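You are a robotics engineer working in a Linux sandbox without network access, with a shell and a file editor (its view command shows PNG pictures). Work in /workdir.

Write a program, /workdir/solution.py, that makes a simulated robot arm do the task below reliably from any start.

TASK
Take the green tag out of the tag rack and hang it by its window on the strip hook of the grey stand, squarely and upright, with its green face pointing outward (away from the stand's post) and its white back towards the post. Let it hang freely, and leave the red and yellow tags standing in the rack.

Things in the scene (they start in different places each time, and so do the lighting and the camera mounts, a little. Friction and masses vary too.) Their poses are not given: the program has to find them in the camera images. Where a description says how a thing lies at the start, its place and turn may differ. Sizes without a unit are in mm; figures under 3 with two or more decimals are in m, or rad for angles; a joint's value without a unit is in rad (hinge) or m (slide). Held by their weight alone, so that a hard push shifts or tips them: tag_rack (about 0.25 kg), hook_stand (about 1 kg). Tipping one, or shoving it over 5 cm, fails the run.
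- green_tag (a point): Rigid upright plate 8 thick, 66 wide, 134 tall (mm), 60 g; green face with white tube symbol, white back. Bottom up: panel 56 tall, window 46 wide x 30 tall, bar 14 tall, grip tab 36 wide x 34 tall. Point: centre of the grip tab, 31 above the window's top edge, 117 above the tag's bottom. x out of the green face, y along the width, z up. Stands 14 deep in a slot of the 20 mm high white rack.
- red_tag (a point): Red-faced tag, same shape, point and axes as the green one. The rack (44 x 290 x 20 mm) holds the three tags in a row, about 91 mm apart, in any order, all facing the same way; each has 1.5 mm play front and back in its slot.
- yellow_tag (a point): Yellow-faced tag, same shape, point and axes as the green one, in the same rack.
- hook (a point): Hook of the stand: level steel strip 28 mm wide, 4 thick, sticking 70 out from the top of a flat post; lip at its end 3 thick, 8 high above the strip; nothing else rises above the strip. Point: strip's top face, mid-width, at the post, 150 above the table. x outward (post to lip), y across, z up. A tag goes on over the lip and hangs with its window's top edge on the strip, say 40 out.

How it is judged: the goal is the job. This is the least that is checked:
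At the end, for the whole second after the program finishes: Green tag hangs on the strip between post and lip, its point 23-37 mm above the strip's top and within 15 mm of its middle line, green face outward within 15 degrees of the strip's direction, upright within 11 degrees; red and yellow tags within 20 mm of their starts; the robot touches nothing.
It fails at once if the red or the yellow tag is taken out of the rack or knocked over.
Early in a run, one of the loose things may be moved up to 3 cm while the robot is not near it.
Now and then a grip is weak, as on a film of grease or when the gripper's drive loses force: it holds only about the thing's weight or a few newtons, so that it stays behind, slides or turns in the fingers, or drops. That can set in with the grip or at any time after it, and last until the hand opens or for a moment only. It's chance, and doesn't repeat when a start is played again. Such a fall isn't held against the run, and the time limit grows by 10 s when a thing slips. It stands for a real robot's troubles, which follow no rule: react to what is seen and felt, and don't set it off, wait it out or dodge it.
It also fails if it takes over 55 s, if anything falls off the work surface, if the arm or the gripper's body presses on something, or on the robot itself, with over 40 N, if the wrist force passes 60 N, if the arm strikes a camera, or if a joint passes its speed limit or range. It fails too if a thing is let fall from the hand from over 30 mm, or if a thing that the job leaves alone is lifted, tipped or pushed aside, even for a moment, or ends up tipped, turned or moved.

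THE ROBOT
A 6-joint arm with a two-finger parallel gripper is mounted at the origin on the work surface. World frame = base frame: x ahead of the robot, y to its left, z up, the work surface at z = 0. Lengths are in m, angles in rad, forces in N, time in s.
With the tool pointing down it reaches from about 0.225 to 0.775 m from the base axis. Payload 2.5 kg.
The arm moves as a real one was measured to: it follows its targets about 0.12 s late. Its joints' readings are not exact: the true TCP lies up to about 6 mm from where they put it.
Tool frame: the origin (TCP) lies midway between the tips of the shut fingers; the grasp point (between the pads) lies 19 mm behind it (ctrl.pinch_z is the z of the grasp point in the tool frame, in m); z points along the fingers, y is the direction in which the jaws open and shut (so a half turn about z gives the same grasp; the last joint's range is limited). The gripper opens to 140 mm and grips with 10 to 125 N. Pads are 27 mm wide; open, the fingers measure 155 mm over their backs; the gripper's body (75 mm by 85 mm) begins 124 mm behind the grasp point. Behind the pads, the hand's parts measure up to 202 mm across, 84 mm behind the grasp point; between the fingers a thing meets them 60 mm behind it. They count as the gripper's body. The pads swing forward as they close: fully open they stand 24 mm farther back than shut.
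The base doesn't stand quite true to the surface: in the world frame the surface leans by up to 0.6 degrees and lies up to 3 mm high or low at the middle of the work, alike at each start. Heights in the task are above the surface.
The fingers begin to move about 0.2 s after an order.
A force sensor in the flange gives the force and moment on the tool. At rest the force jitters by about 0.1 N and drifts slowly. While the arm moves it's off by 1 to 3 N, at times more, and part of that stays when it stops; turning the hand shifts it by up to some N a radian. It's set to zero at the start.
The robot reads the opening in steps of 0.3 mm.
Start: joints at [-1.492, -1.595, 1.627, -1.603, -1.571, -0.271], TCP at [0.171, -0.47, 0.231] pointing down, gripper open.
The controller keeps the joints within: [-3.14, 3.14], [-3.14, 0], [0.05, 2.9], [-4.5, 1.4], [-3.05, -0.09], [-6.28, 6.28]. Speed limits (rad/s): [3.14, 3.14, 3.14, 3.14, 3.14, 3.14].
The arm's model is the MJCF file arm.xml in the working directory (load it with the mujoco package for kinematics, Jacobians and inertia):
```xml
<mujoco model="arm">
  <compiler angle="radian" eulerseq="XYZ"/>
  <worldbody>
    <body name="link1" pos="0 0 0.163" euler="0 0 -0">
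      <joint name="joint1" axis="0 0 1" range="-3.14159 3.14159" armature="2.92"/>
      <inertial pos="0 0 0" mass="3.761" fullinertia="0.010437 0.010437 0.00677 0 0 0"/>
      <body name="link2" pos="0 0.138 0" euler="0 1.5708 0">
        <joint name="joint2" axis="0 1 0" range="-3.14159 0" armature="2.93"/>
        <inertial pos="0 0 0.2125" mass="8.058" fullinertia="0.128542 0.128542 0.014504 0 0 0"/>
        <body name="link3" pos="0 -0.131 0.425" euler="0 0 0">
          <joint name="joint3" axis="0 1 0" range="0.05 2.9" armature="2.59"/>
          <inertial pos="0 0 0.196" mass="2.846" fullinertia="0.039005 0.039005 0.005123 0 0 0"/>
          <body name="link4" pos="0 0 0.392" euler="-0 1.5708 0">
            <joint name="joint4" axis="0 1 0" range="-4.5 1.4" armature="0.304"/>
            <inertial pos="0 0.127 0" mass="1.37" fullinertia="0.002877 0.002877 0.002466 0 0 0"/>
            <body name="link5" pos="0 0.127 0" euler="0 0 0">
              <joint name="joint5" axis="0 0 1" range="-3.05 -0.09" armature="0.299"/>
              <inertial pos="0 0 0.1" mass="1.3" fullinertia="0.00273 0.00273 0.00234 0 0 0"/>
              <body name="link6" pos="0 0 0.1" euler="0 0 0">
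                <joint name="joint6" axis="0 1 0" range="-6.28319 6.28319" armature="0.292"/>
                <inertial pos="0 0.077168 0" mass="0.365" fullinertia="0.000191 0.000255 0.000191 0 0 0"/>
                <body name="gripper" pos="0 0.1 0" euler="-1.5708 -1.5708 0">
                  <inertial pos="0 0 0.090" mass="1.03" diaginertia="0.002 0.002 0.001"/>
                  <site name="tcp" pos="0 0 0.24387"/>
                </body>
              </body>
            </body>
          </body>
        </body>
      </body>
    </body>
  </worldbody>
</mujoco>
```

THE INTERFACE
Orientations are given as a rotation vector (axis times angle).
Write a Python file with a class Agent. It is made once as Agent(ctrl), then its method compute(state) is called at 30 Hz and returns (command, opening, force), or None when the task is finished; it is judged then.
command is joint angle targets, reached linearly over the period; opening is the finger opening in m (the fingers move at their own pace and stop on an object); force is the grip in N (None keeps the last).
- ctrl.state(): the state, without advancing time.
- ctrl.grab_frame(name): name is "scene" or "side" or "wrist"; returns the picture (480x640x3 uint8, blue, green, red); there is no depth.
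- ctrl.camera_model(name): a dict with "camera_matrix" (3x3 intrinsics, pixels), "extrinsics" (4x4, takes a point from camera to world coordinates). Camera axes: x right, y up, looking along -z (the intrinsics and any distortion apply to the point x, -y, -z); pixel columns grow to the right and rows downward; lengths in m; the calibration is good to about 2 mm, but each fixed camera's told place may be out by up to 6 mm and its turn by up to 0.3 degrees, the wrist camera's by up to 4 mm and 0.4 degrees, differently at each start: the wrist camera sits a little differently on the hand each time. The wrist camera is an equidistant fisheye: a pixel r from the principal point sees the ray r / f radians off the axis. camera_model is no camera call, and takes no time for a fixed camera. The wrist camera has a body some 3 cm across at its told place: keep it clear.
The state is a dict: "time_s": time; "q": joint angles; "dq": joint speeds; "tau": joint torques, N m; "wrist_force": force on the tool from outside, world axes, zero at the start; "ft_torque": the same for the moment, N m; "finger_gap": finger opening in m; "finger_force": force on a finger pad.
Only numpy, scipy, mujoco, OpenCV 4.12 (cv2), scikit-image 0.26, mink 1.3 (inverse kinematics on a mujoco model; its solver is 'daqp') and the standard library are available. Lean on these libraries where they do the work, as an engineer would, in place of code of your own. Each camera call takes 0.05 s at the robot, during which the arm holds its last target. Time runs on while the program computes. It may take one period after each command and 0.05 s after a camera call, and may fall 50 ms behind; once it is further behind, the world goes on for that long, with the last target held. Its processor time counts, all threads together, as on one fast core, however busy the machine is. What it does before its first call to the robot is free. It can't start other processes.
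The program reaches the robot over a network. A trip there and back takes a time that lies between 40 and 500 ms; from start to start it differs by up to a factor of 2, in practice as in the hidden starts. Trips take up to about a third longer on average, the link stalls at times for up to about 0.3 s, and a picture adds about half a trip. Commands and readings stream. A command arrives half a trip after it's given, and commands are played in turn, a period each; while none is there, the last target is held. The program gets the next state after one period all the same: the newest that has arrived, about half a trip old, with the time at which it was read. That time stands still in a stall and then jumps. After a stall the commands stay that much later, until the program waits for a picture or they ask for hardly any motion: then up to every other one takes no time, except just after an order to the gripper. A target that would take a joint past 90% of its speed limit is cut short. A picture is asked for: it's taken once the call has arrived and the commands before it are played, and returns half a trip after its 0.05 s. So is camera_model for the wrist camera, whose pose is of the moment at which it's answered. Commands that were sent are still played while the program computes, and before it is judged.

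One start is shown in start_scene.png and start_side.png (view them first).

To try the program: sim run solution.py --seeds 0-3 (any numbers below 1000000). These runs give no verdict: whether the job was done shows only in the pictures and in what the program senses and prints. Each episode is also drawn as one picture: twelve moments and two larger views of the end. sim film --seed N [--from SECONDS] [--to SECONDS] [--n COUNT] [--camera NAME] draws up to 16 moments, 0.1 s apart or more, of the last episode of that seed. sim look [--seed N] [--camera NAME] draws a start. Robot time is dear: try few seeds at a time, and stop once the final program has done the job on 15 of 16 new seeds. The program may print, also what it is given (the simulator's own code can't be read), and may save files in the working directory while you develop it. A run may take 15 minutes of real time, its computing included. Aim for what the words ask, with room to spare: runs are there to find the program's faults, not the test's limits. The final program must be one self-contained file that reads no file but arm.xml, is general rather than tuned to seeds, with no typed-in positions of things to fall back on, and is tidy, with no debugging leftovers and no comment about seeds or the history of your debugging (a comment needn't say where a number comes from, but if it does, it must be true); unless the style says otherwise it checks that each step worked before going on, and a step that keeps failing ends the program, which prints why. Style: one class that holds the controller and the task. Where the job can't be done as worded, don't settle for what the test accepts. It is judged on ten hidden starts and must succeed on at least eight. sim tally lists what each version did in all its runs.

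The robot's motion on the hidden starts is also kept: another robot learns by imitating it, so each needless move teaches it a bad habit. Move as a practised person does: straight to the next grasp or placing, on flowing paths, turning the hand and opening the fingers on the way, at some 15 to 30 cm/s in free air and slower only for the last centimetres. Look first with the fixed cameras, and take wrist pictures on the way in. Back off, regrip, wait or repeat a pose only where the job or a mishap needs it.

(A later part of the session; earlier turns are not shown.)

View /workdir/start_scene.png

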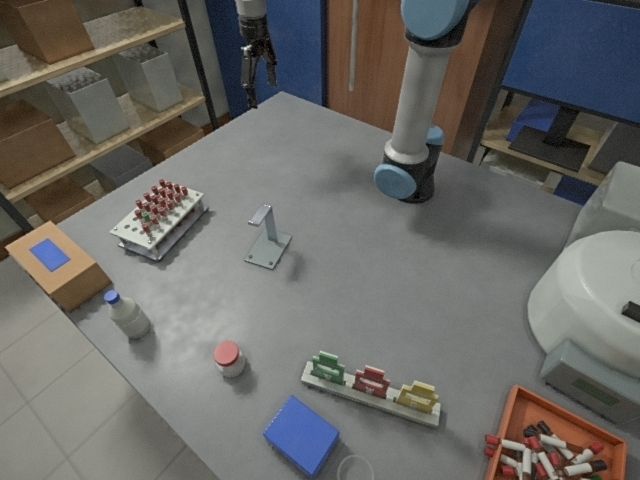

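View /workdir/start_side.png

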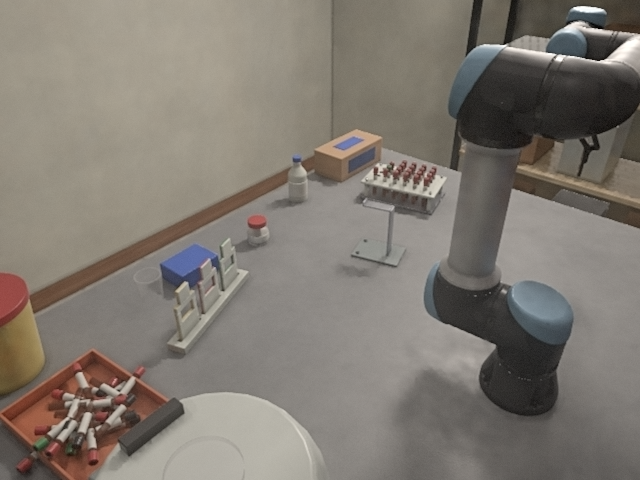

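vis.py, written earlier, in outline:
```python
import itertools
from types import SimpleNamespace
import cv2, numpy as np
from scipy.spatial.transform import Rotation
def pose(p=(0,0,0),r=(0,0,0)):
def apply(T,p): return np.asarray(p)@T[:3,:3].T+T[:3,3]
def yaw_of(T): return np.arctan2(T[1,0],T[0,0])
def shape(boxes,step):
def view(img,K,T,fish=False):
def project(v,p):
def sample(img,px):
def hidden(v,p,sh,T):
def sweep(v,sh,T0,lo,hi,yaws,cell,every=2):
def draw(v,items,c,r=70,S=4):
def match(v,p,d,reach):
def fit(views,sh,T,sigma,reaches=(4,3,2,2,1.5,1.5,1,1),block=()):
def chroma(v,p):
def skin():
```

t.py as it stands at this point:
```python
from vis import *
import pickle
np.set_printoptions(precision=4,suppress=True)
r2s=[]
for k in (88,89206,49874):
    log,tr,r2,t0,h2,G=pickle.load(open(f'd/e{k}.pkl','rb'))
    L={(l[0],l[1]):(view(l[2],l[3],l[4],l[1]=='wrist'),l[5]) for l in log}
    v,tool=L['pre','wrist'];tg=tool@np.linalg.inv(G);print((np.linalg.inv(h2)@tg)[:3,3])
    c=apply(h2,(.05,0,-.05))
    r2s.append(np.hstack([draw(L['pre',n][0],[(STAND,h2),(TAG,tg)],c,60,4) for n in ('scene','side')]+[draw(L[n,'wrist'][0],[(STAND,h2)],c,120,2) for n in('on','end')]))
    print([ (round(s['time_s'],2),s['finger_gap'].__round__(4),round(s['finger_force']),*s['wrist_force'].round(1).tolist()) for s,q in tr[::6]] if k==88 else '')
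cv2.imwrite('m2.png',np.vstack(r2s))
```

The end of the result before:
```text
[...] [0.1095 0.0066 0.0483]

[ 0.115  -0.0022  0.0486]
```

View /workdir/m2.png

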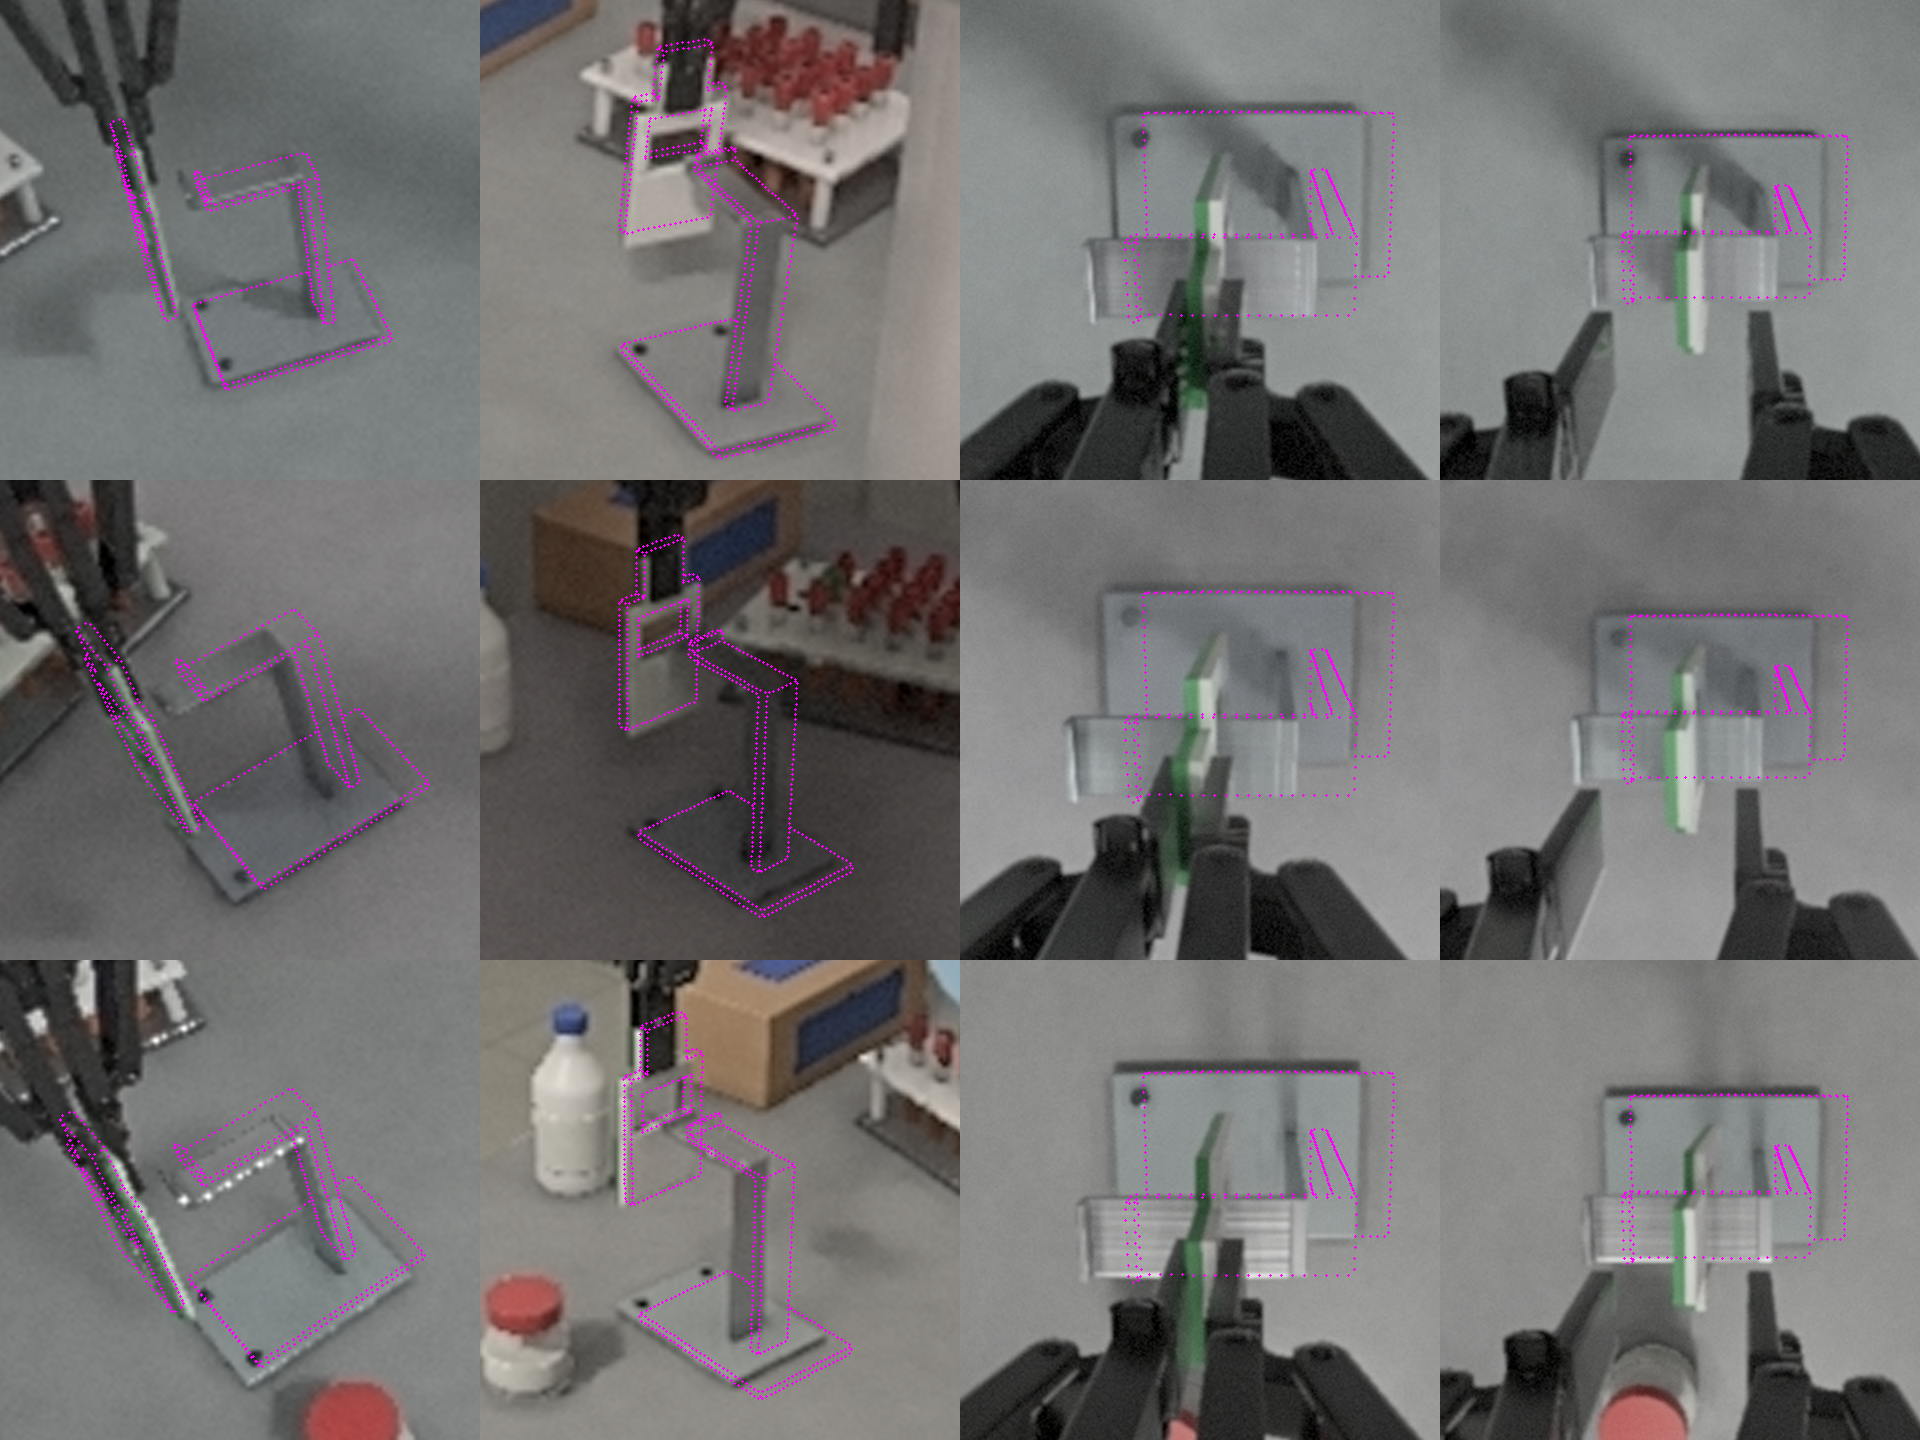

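```bash
cd /workdir; cat > t.py <<'E'
from vis import *
import vis,pickle
from scipy.optimize import least_squares
np.set_printoptions(precision=4,suppress=True)
data=[]
for k in (88,89206,49874):
    log,tr,r2,t0,h2,G=pickle.load(open(f'd/e{k}.pkl','rb'))
    L={(l[0],l[1]):(view(l[2],l[3],l[4],l[1]=='wrist'),l[5]) for l in log}
    for key in (('','scene'),('pre','scene'),('end','scene'),('','side'),('pre','side'),('pre','wrist'),('on','wrist'),('end','wrist')):
        v=L[key][0];lo=h2[:2,3]-.05;yaws=yaw_of(h2)+np.radians(np.arange(-12,13,3))
        J=sweep(v,STAND,pose((0,0,.15)),lo,lo+.1,yaws,.002,1);a,i,j=np.unravel_index(J.argmax(),J.shape);T=pose((*(lo+.002*np.array([i,j])),.15),(0,0,yaws[a]))
        T,q=fit([v],STAND,T,(.01,.01,.004 if v.fish else .001,.005,.005,.1));D=np.linalg.inv(h2)@T
        print(k,key,1000*D[:3,3],np.degrees(Rotation.from_matrix(D[:3,:3]).as_rotvec()),round(q,2))
        if key==('pre','wrist'): data.append(draw(v,[(STAND,T)],apply(T,(.03,0,-.07)),80,4))
    for key in ('look','look2'):
        T,q=fit([L[key,'wrist'][0]],RACK,r2,(.01,.01,.004,.005,.005,.05));print(key,T[:3,3],q)
cv2.imwrite('m2.png',np.hstack(data))
E
python t.py
```

View /workdir/m2.png

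```text
88 ('', 'scene') [-1.8325  6.6198 -0.512 ] [ 0.1939  0.1006 -1.3705] 0.71
88 ('pre', 'scene') [ 8.8306 -8.2561 -0.565 ] [ 0.1798  0.0891 -0.6381] 0.71
88 ('end', 'scene') [ 8.7148 -6.3534 -0.5441] [ 0.1792  0.063  -1.4261] 0.71
88 ('', 'side') [-6.7872 19.8571 -0.4485] [0.1225 0.0109 0.4441] 0.73
88 ('pre', 'side') [ 3.4632  6.0789 -0.413 ] [0.1477 0.013  0.0889] 0.7
88 ('pre', 'wrist') [15.1059 -0.2332  0.4259] [ 0.0232 -0.27    0.2704] 0.73
88 ('on', 'wrist') [14.7871  0.502   0.0637] [ 0.0785 -0.174   0.2565] 0.67
88 ('end', 'wrist') [14.9492  0.6698  0.9733] [ 0.0377 -0.1626  0.2685] 0.66
look [0.6172 0.0691 0.1244] 0.5969924349494361
look2 [0.6173 0.0688 0.1244] 0.621788094695257
89206 ('', 'scene') [-5.2852  7.231   0.2244] [ 0.0442  0.0329 -0.2749] 0.76
89206 ('pre', 'scene') [19.8399  2.5411  0.1861] [ 0.021   0.082  -0.6796] 0.75
89206 ('end', 'scene') [19.5305  2.2394  0.2573] [ 0.0393  0.0685 -0.7094] 0.73
89206 ('', 'side') [-11.6391   7.1864   0.1546] [ 0.064  -0.0091  0.6221] 0.75
89206 ('pre', 'side') [12.3273  2.5128  0.2889] [ 0.0919 -0.0057 -0.1943] 0.71
89206 ('pre', 'wrist') [21.5456  0.1037 -0.5149] [ 0.0024 -0.0078 -0.2919] 0.68
89206 ('on', 'wrist') [20.8609  0.5168  0.9649] [ 0.0721 -0.0584 -0.6071] 0.66
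89206 ('end', 'wrist') [20.7496  1.0274  2.0016] [ 0.0286 -0.0436 -0.5633] 0.67
look [0.4414 0.31   0.1242] 0.6300209217806005
look2 [0.4415 0.3095 0.1247] 0.5977335311167818
49874 ('', 'scene') [ 0.2354 -3.1522 -0.0819] [0.0486 0.0147 0.1417] 0.74
49874 ('pre', 'scene') [13.4922  9.6261 -0.0817] [0.0056 0.0208 0.6936] 0.74
49874 ('end', 'scene') [13.051   9.6886 -0.0679] [0.001  0.0472 0.3021] 0.75
49874 ('', 'side') [ 7.8971 -6.1311 -0.1236] [-0.0135 -0.0487 -0.6483] 0.74
49874 ('pre', 'side') [21.1344  5.9799 -0.0251] [-0.0194 -0.0328  0.5218] 0.74
49874 ('pre', 'wrist') [17.5026  0.4223 -1.7277] [-0.0919  0.0375  0.1832] 0.75
49874 ('on', 'wrist') [17.0102  0.4365  0.0472] [-0.1588 -0.0816 -0.1591] 0.73
49874 ('end', 'wrist') [16.2812  1.0644  2.622 ] [-0.2505 -0.0492 -0.0308] 0.72
look [0.5829 0.26   0.1225] 0.5887838930608889
look2 [0.5823 0.2601 0.1212] 0.5237878776974491
```

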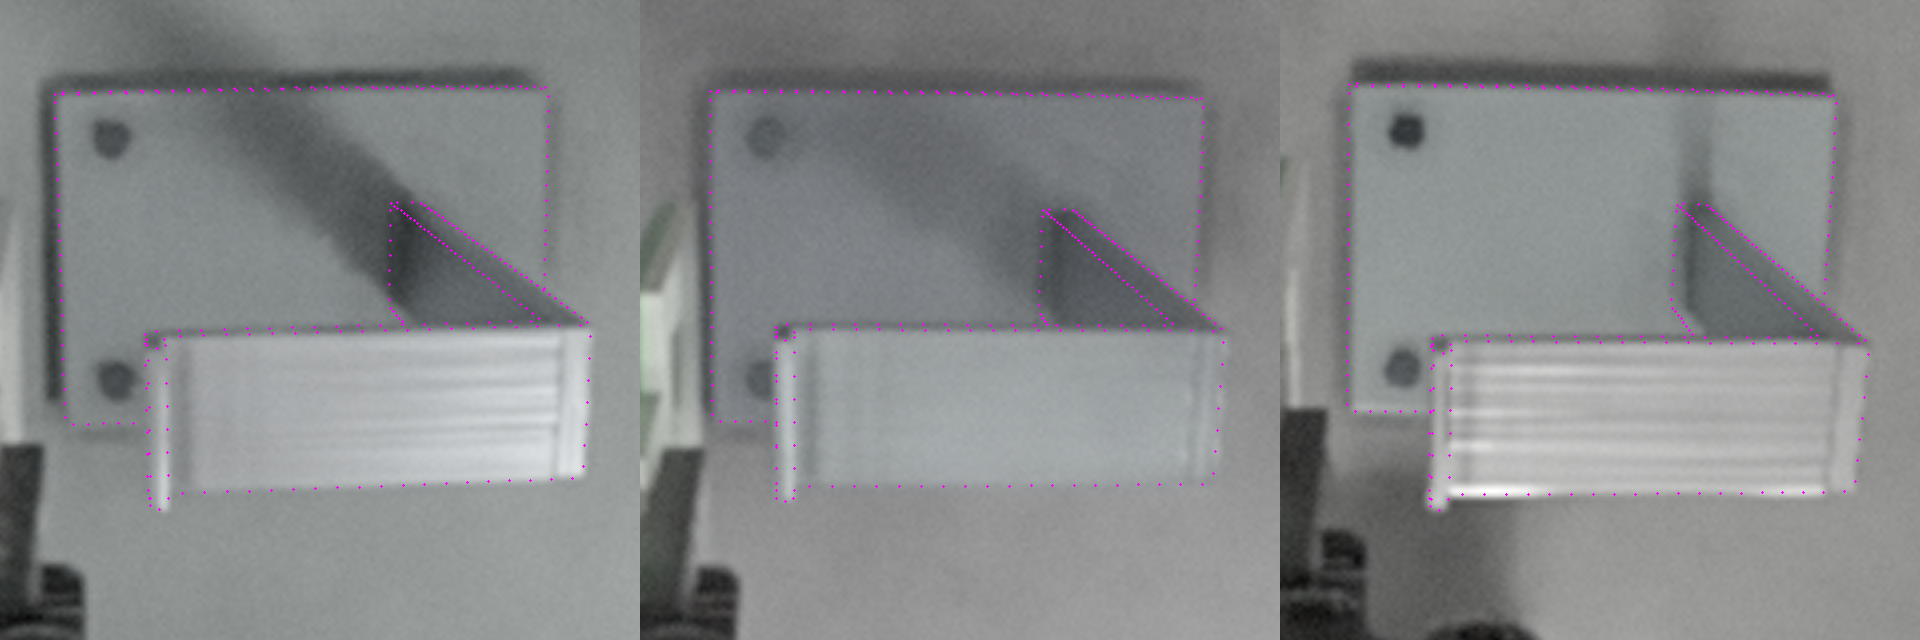

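```bash
cd /workdir; sim film --seed 1 --from 0 --to 7.5 --n 16 --camera side; cat > t.py <<'E'
from vis import *
import vis,pickle
np.set_printoptions(precision=2,suppress=True)
data=[]
for k,dx in ((88,.015),(89206,.021),(49874,.017)):
    log,tr,r2,t0,h2,G=pickle.load(open(f'd/e{k}.pkl','rb'))
    data+=[(view(l[2],l[3],l[4],True),h2@pose((dx,0,0))) for l in log if l[1]=='wrist' and l[0] in('pre','on','end')]
    print(max((np.linalg.norm(s['wrist_force']),s['time_s']) for s,q in tr if s['time_s']<14))
def ev(p,pr=0):
    a,b,w,h,t,pw,l=p
    sh=shape([(a,b,-w,w,-150,h),(t,0,-pw,pw,h,0),(0,l,-14,14,-4,0),(l-3,l,-14,14,0,8)],.003)
    R=[fit([v],sh,T,(.01,.01,.006,.005,.005,.1)) for v,T in data]
    if pr: print(np.array([r[0][2,3]*1000 for r in R]))
    return np.mean([r[1] for r in R])
for p in ([-43,87,44,-144,-8,14,70],[-40,90,45,-144,-6,14,73],[-40,90,45,-144,-6,14,70]):
  p=np.array(p,float);b=ev(p);print(b)
  for it in range(4):
    for i in range(7):
        for s in (-1,1):
            q=p.copy();q[i]+=s;e=ev(q)
            if e>b:p,b=q,e
  print(p,ev(p,1))
E
python t.py; ls -t pics | head -1 | xargs -I{} cp pics/{} m.png
```

View /workdir/m.png

```text
picture: /workdir/pics/part_0_1.png
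(np.float64(6.365684362044081), 8.3333)
(np.float64(13.963754991161228), 7.5167)
(np.float64(2.977821721475237), 8.9583)
0.7011631861487689
[150.85 152.19 153.6  150.86 152.51 153.58 148.48 150.77 153.41]
[ -42.   87.   44. -145.   -8.   14.   70.] 0.7121018841577744
0.7071495600786146
[151.25 154.6  153.92 151.46 152.39 153.54 148.88 150.76 153.29]
[ -40.   89.   44. -146.   -6.   14.   72.] 0.7248373045902768
0.6713950589786066
[149.8  151.92 152.98 149.71 151.93 152.85 147.42 150.33 152.9 ]
[ -40.   89.   45. -145.   -7.   14.   71.] 0.7175546674228709
```

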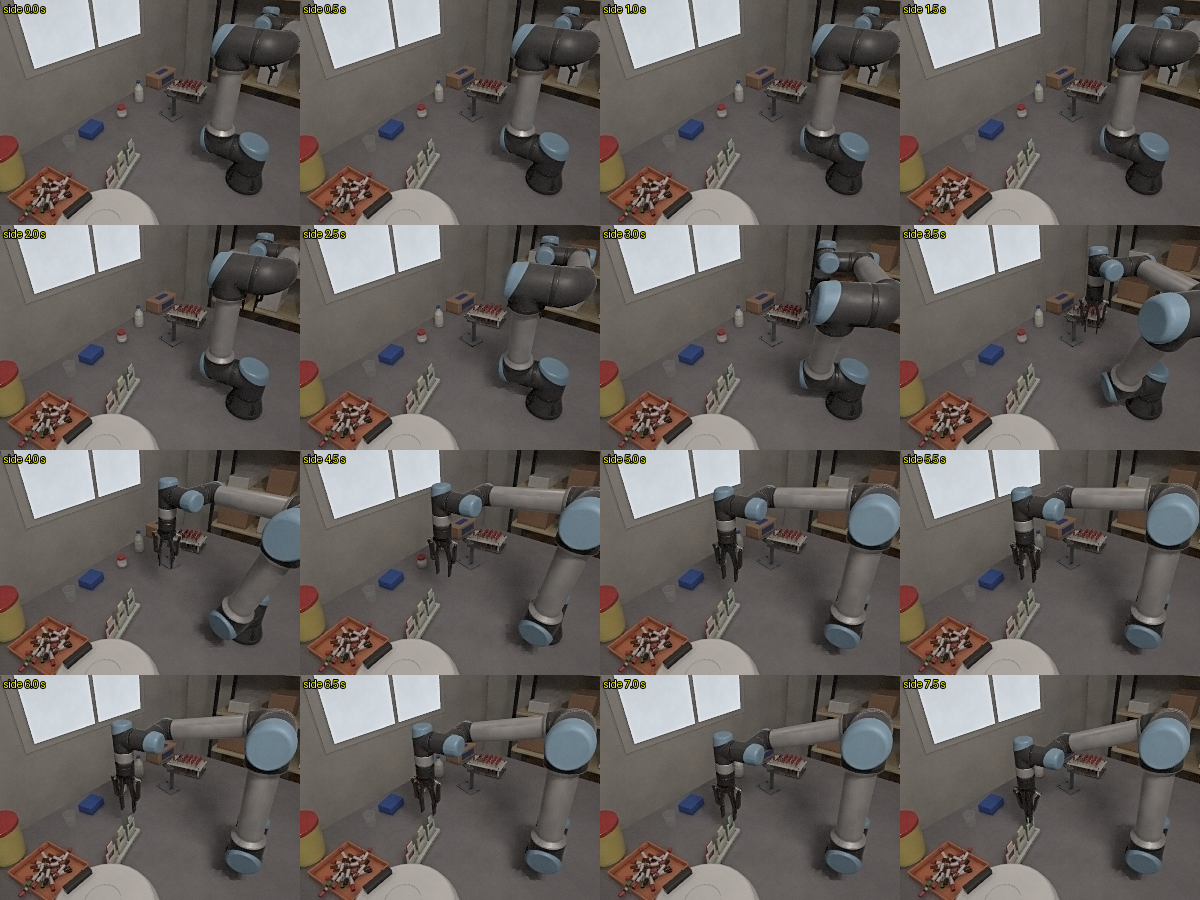

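```bash
cd /workdir; cat > t.py <<'E'
from vis import *
import vis,pickle
np.set_printoptions(precision=2,suppress=True)
rows=[]
for k in (88,89206,49874):
    log,tr,r2,t0,h2,G=pickle.load(open(f'd/e{k}.pkl','rb'))
    L={(l[0],l[1]):(view(l[2],l[3],l[4],l[1]=='wrist'),l[5]) for l in log};row=[]
    for key,g in (('look',50),('look2',50),('end',40)):
        v,tool=L[key,'wrist'];b=100*(.9987-np.sqrt(1-(g/200-.05)**2))
        sh=shape([(-13.5,13.5,g/2,g/2+7.5,-b-45,-b),(-13.5,13.5,-g/2-7.5,-g/2,-b-45,-b)],.002)
        m=sh.pts[:,2]>-.035;sh.pts,sh.dirs=sh.pts[m],sh.dirs[m]
        T,q=fit([v],sh,tool,(.003,.003,0.0001,0,0,0),(6,5,4,3,2,1.5,1,1));print(k,key,1000*(np.linalg.inv(tool)@T)[:3,3],q)
        if key!='look2':row.append(draw(v,[(sh,T)],apply(tool,(0,0,-.02)),75,4))
    v,tool=L['pre','wrist'];tg=tool@np.linalg.inv(G)
    T,q=fit([v],shape(TAG_BOXES,.002),tg,(.003,.003,.003,.01,.01,.01));print('tag in hand',1000*(np.linalg.inv(tool)@T)[:3,3],q)
    row.append(draw(v,[(TAG,T)],apply(tool,(0,0,0)),75,4));rows.append(np.hstack(row))
    if k==89206: print([(s['time_s'],s['wrist_force'],round(s['finger_gap'],4)) for s,q in tr if 7.4<s['time_s']<7.7])
cv2.imwrite('m2.png',np.vstack(rows))
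o=pickle.load(open('d/s3.pkl','rb'))
for a in (((226,341),(253,232)),((108,293),(284,168))):
    P=[o[n][1]['camera_matrix']@np.diag([1,-1,-1])@np.linalg.inv(o[n][1]['extrinsics'])[:3] for n in('scene','side')]
    X=cv2.triangulatePoints(*P,*np.array(a,float));print(1000*X[:3,0]/X[3])
E
python t.py
```

View /workdir/m2.png

```text
88 look [-4.2 -0.1 -0. ] 0.6031261671900098
88 look2 [-4.25  0.26  0.  ] 0.6845100028157931
88 end [-3.89  0.54 -0.  ] 0.47659368454880563
tag in hand [ -0.13   0.27 -14.63] 0.5351098216754859
89206 look [-3.03 -2.68 -0.  ] 0.4827638808655114
89206 look2 [-3.14 -2.62 -0.  ] 0.5204709388298926
89206 end [-3.36 -3.41 -0.  ] 0.6000886155425024
tag in hand [  0.43   0.8  -13.99] 0.5928969995325559
[(7.4167, array([-0.42, -0.14,  0.21]), 0.0318), (7.45, array([-0.09, -0.06,  0.33]), 0.0236), (7.4833, array([-0.34,  0.1 ,  0.41]), 0.0151), (7.5167, array([-4.97, -1.03, 13.01]), 0.0072), (7.5333, array([-0.55, -0.31,  1.14]), 0.0066), (7.5667, array([-0.61,  0.01,  1.59]), 0.0066), (7.5833, array([-0.53, -0.19,  2.13]), 0.0066), (7.6083, array([-0.6 ,  0.06,  2.13]), 0.0066), (7.6583, array([-0.92, -0.04,  2.23]), 0.0066), (7.6833, array([-0.54, -0.21,  2.17]), 0.0066)]
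49874 look [-4.11  0.37 -0.  ] 0.6569114605809365
49874 look2 [-4.14  0.4  -0.  ] 0.6038381062973238
49874 end [-1.14  0.99 -0.  ] 0.5902107133058963
tag in hand [  0.36   0.27 -13.94] 0.5747072724141796
[783.92 -26.91  60.86]
[ 881.64 -258.16  147.75]
```

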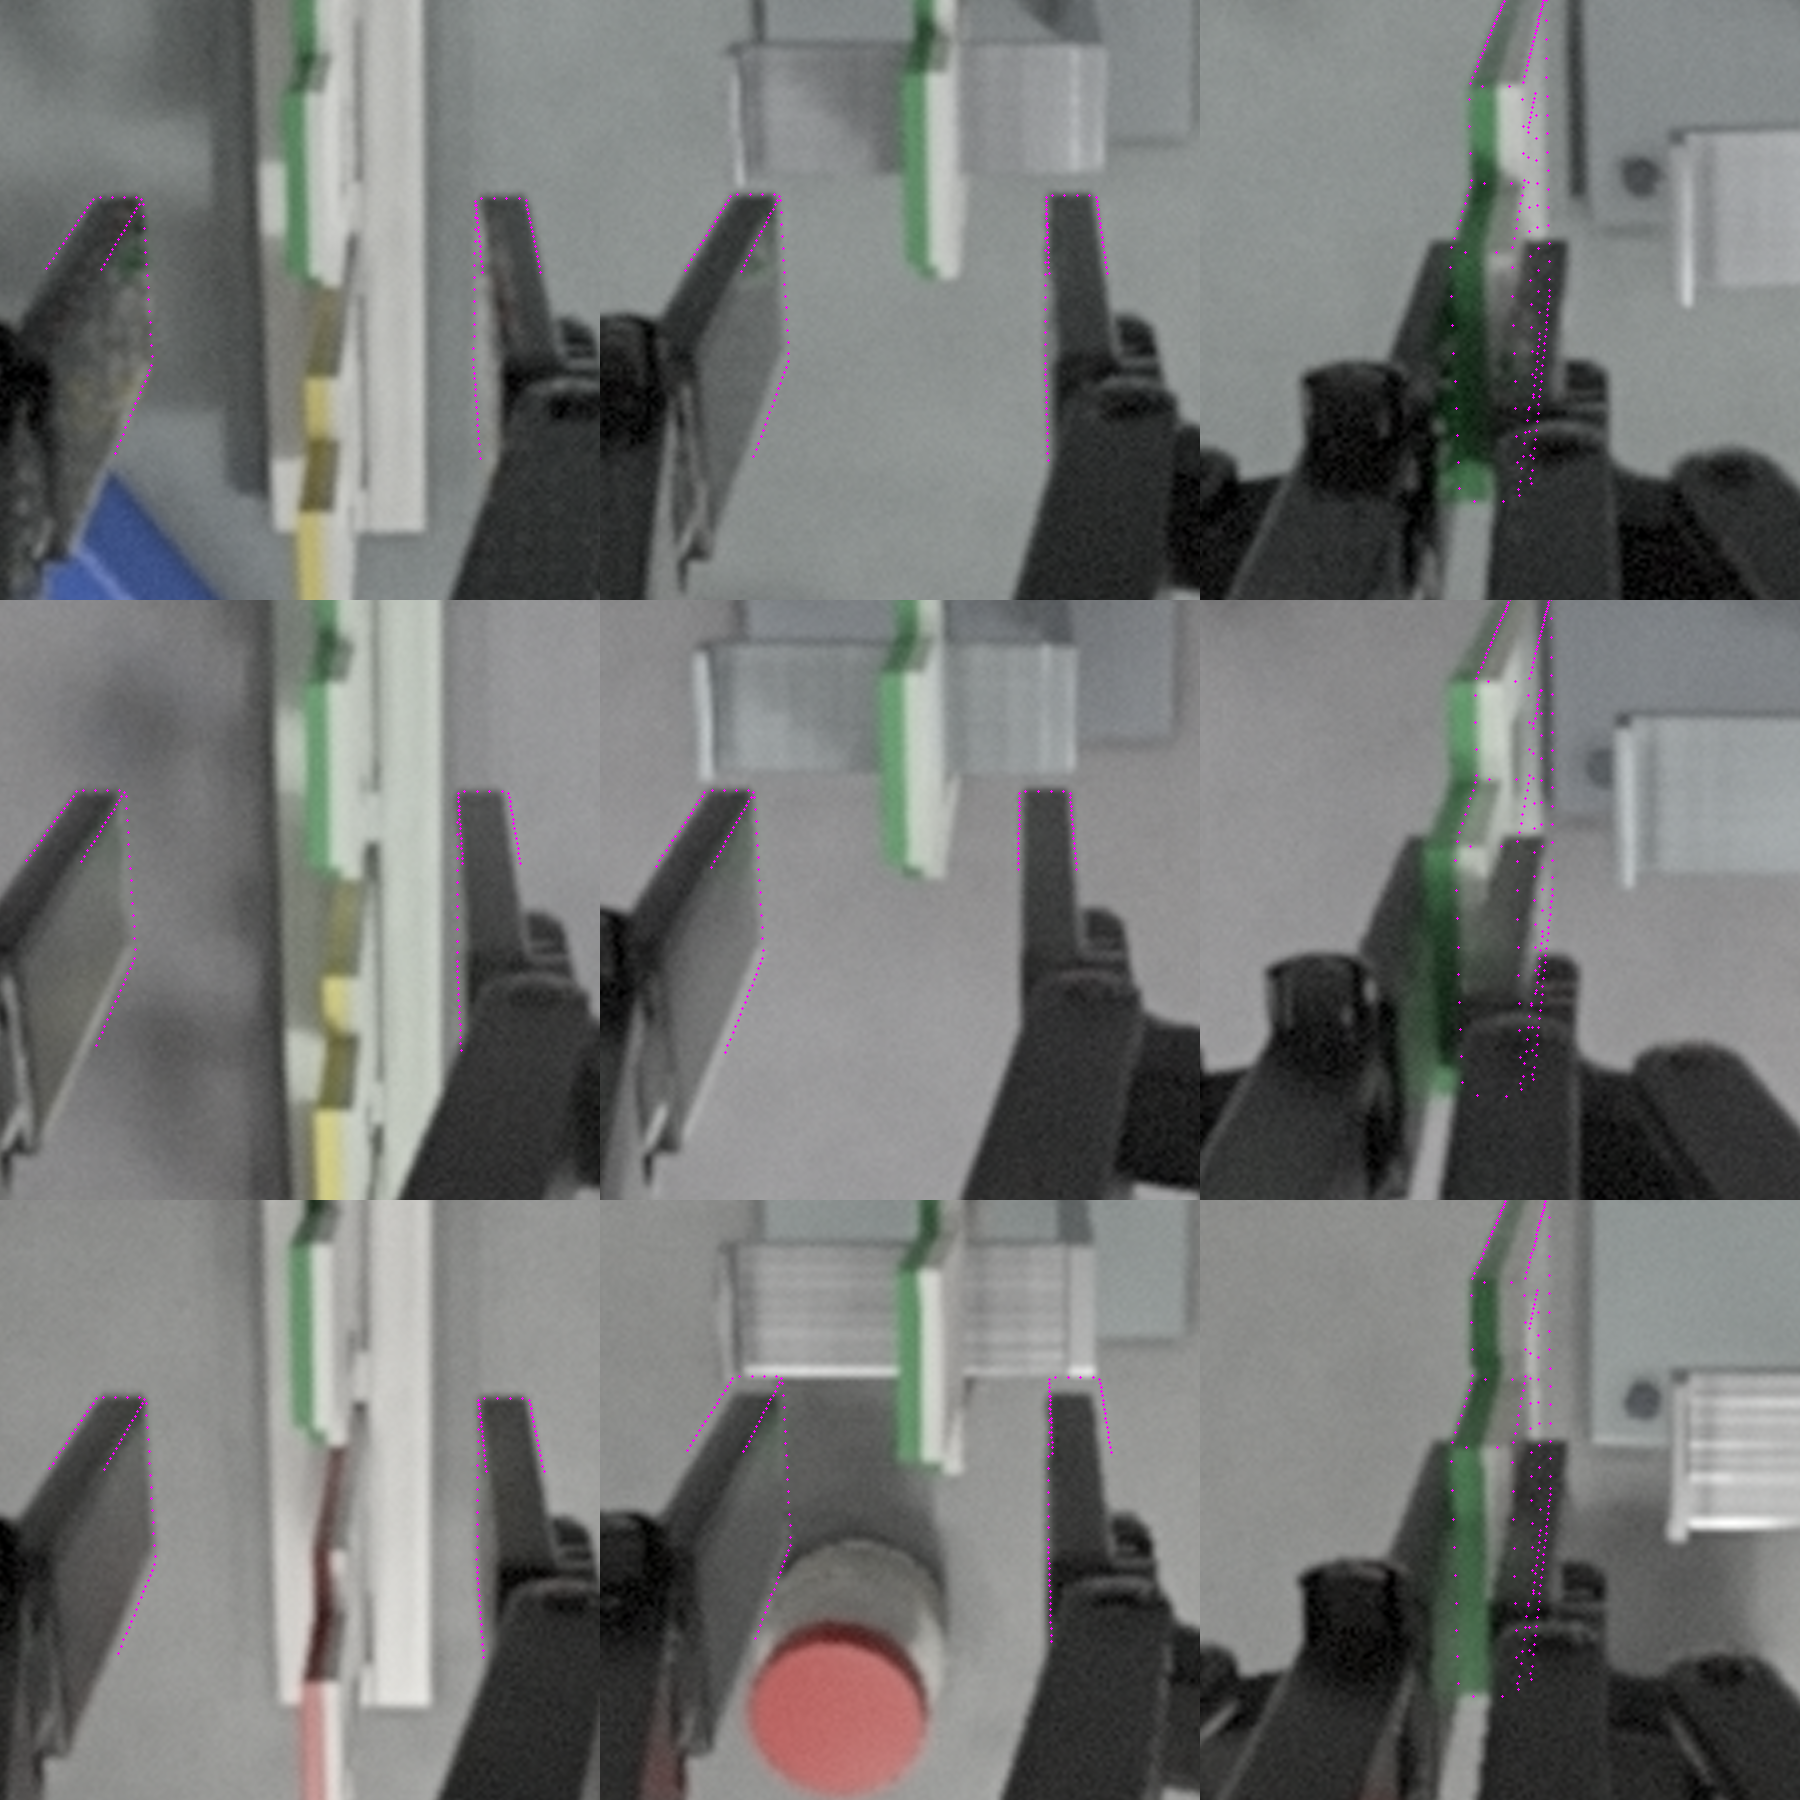

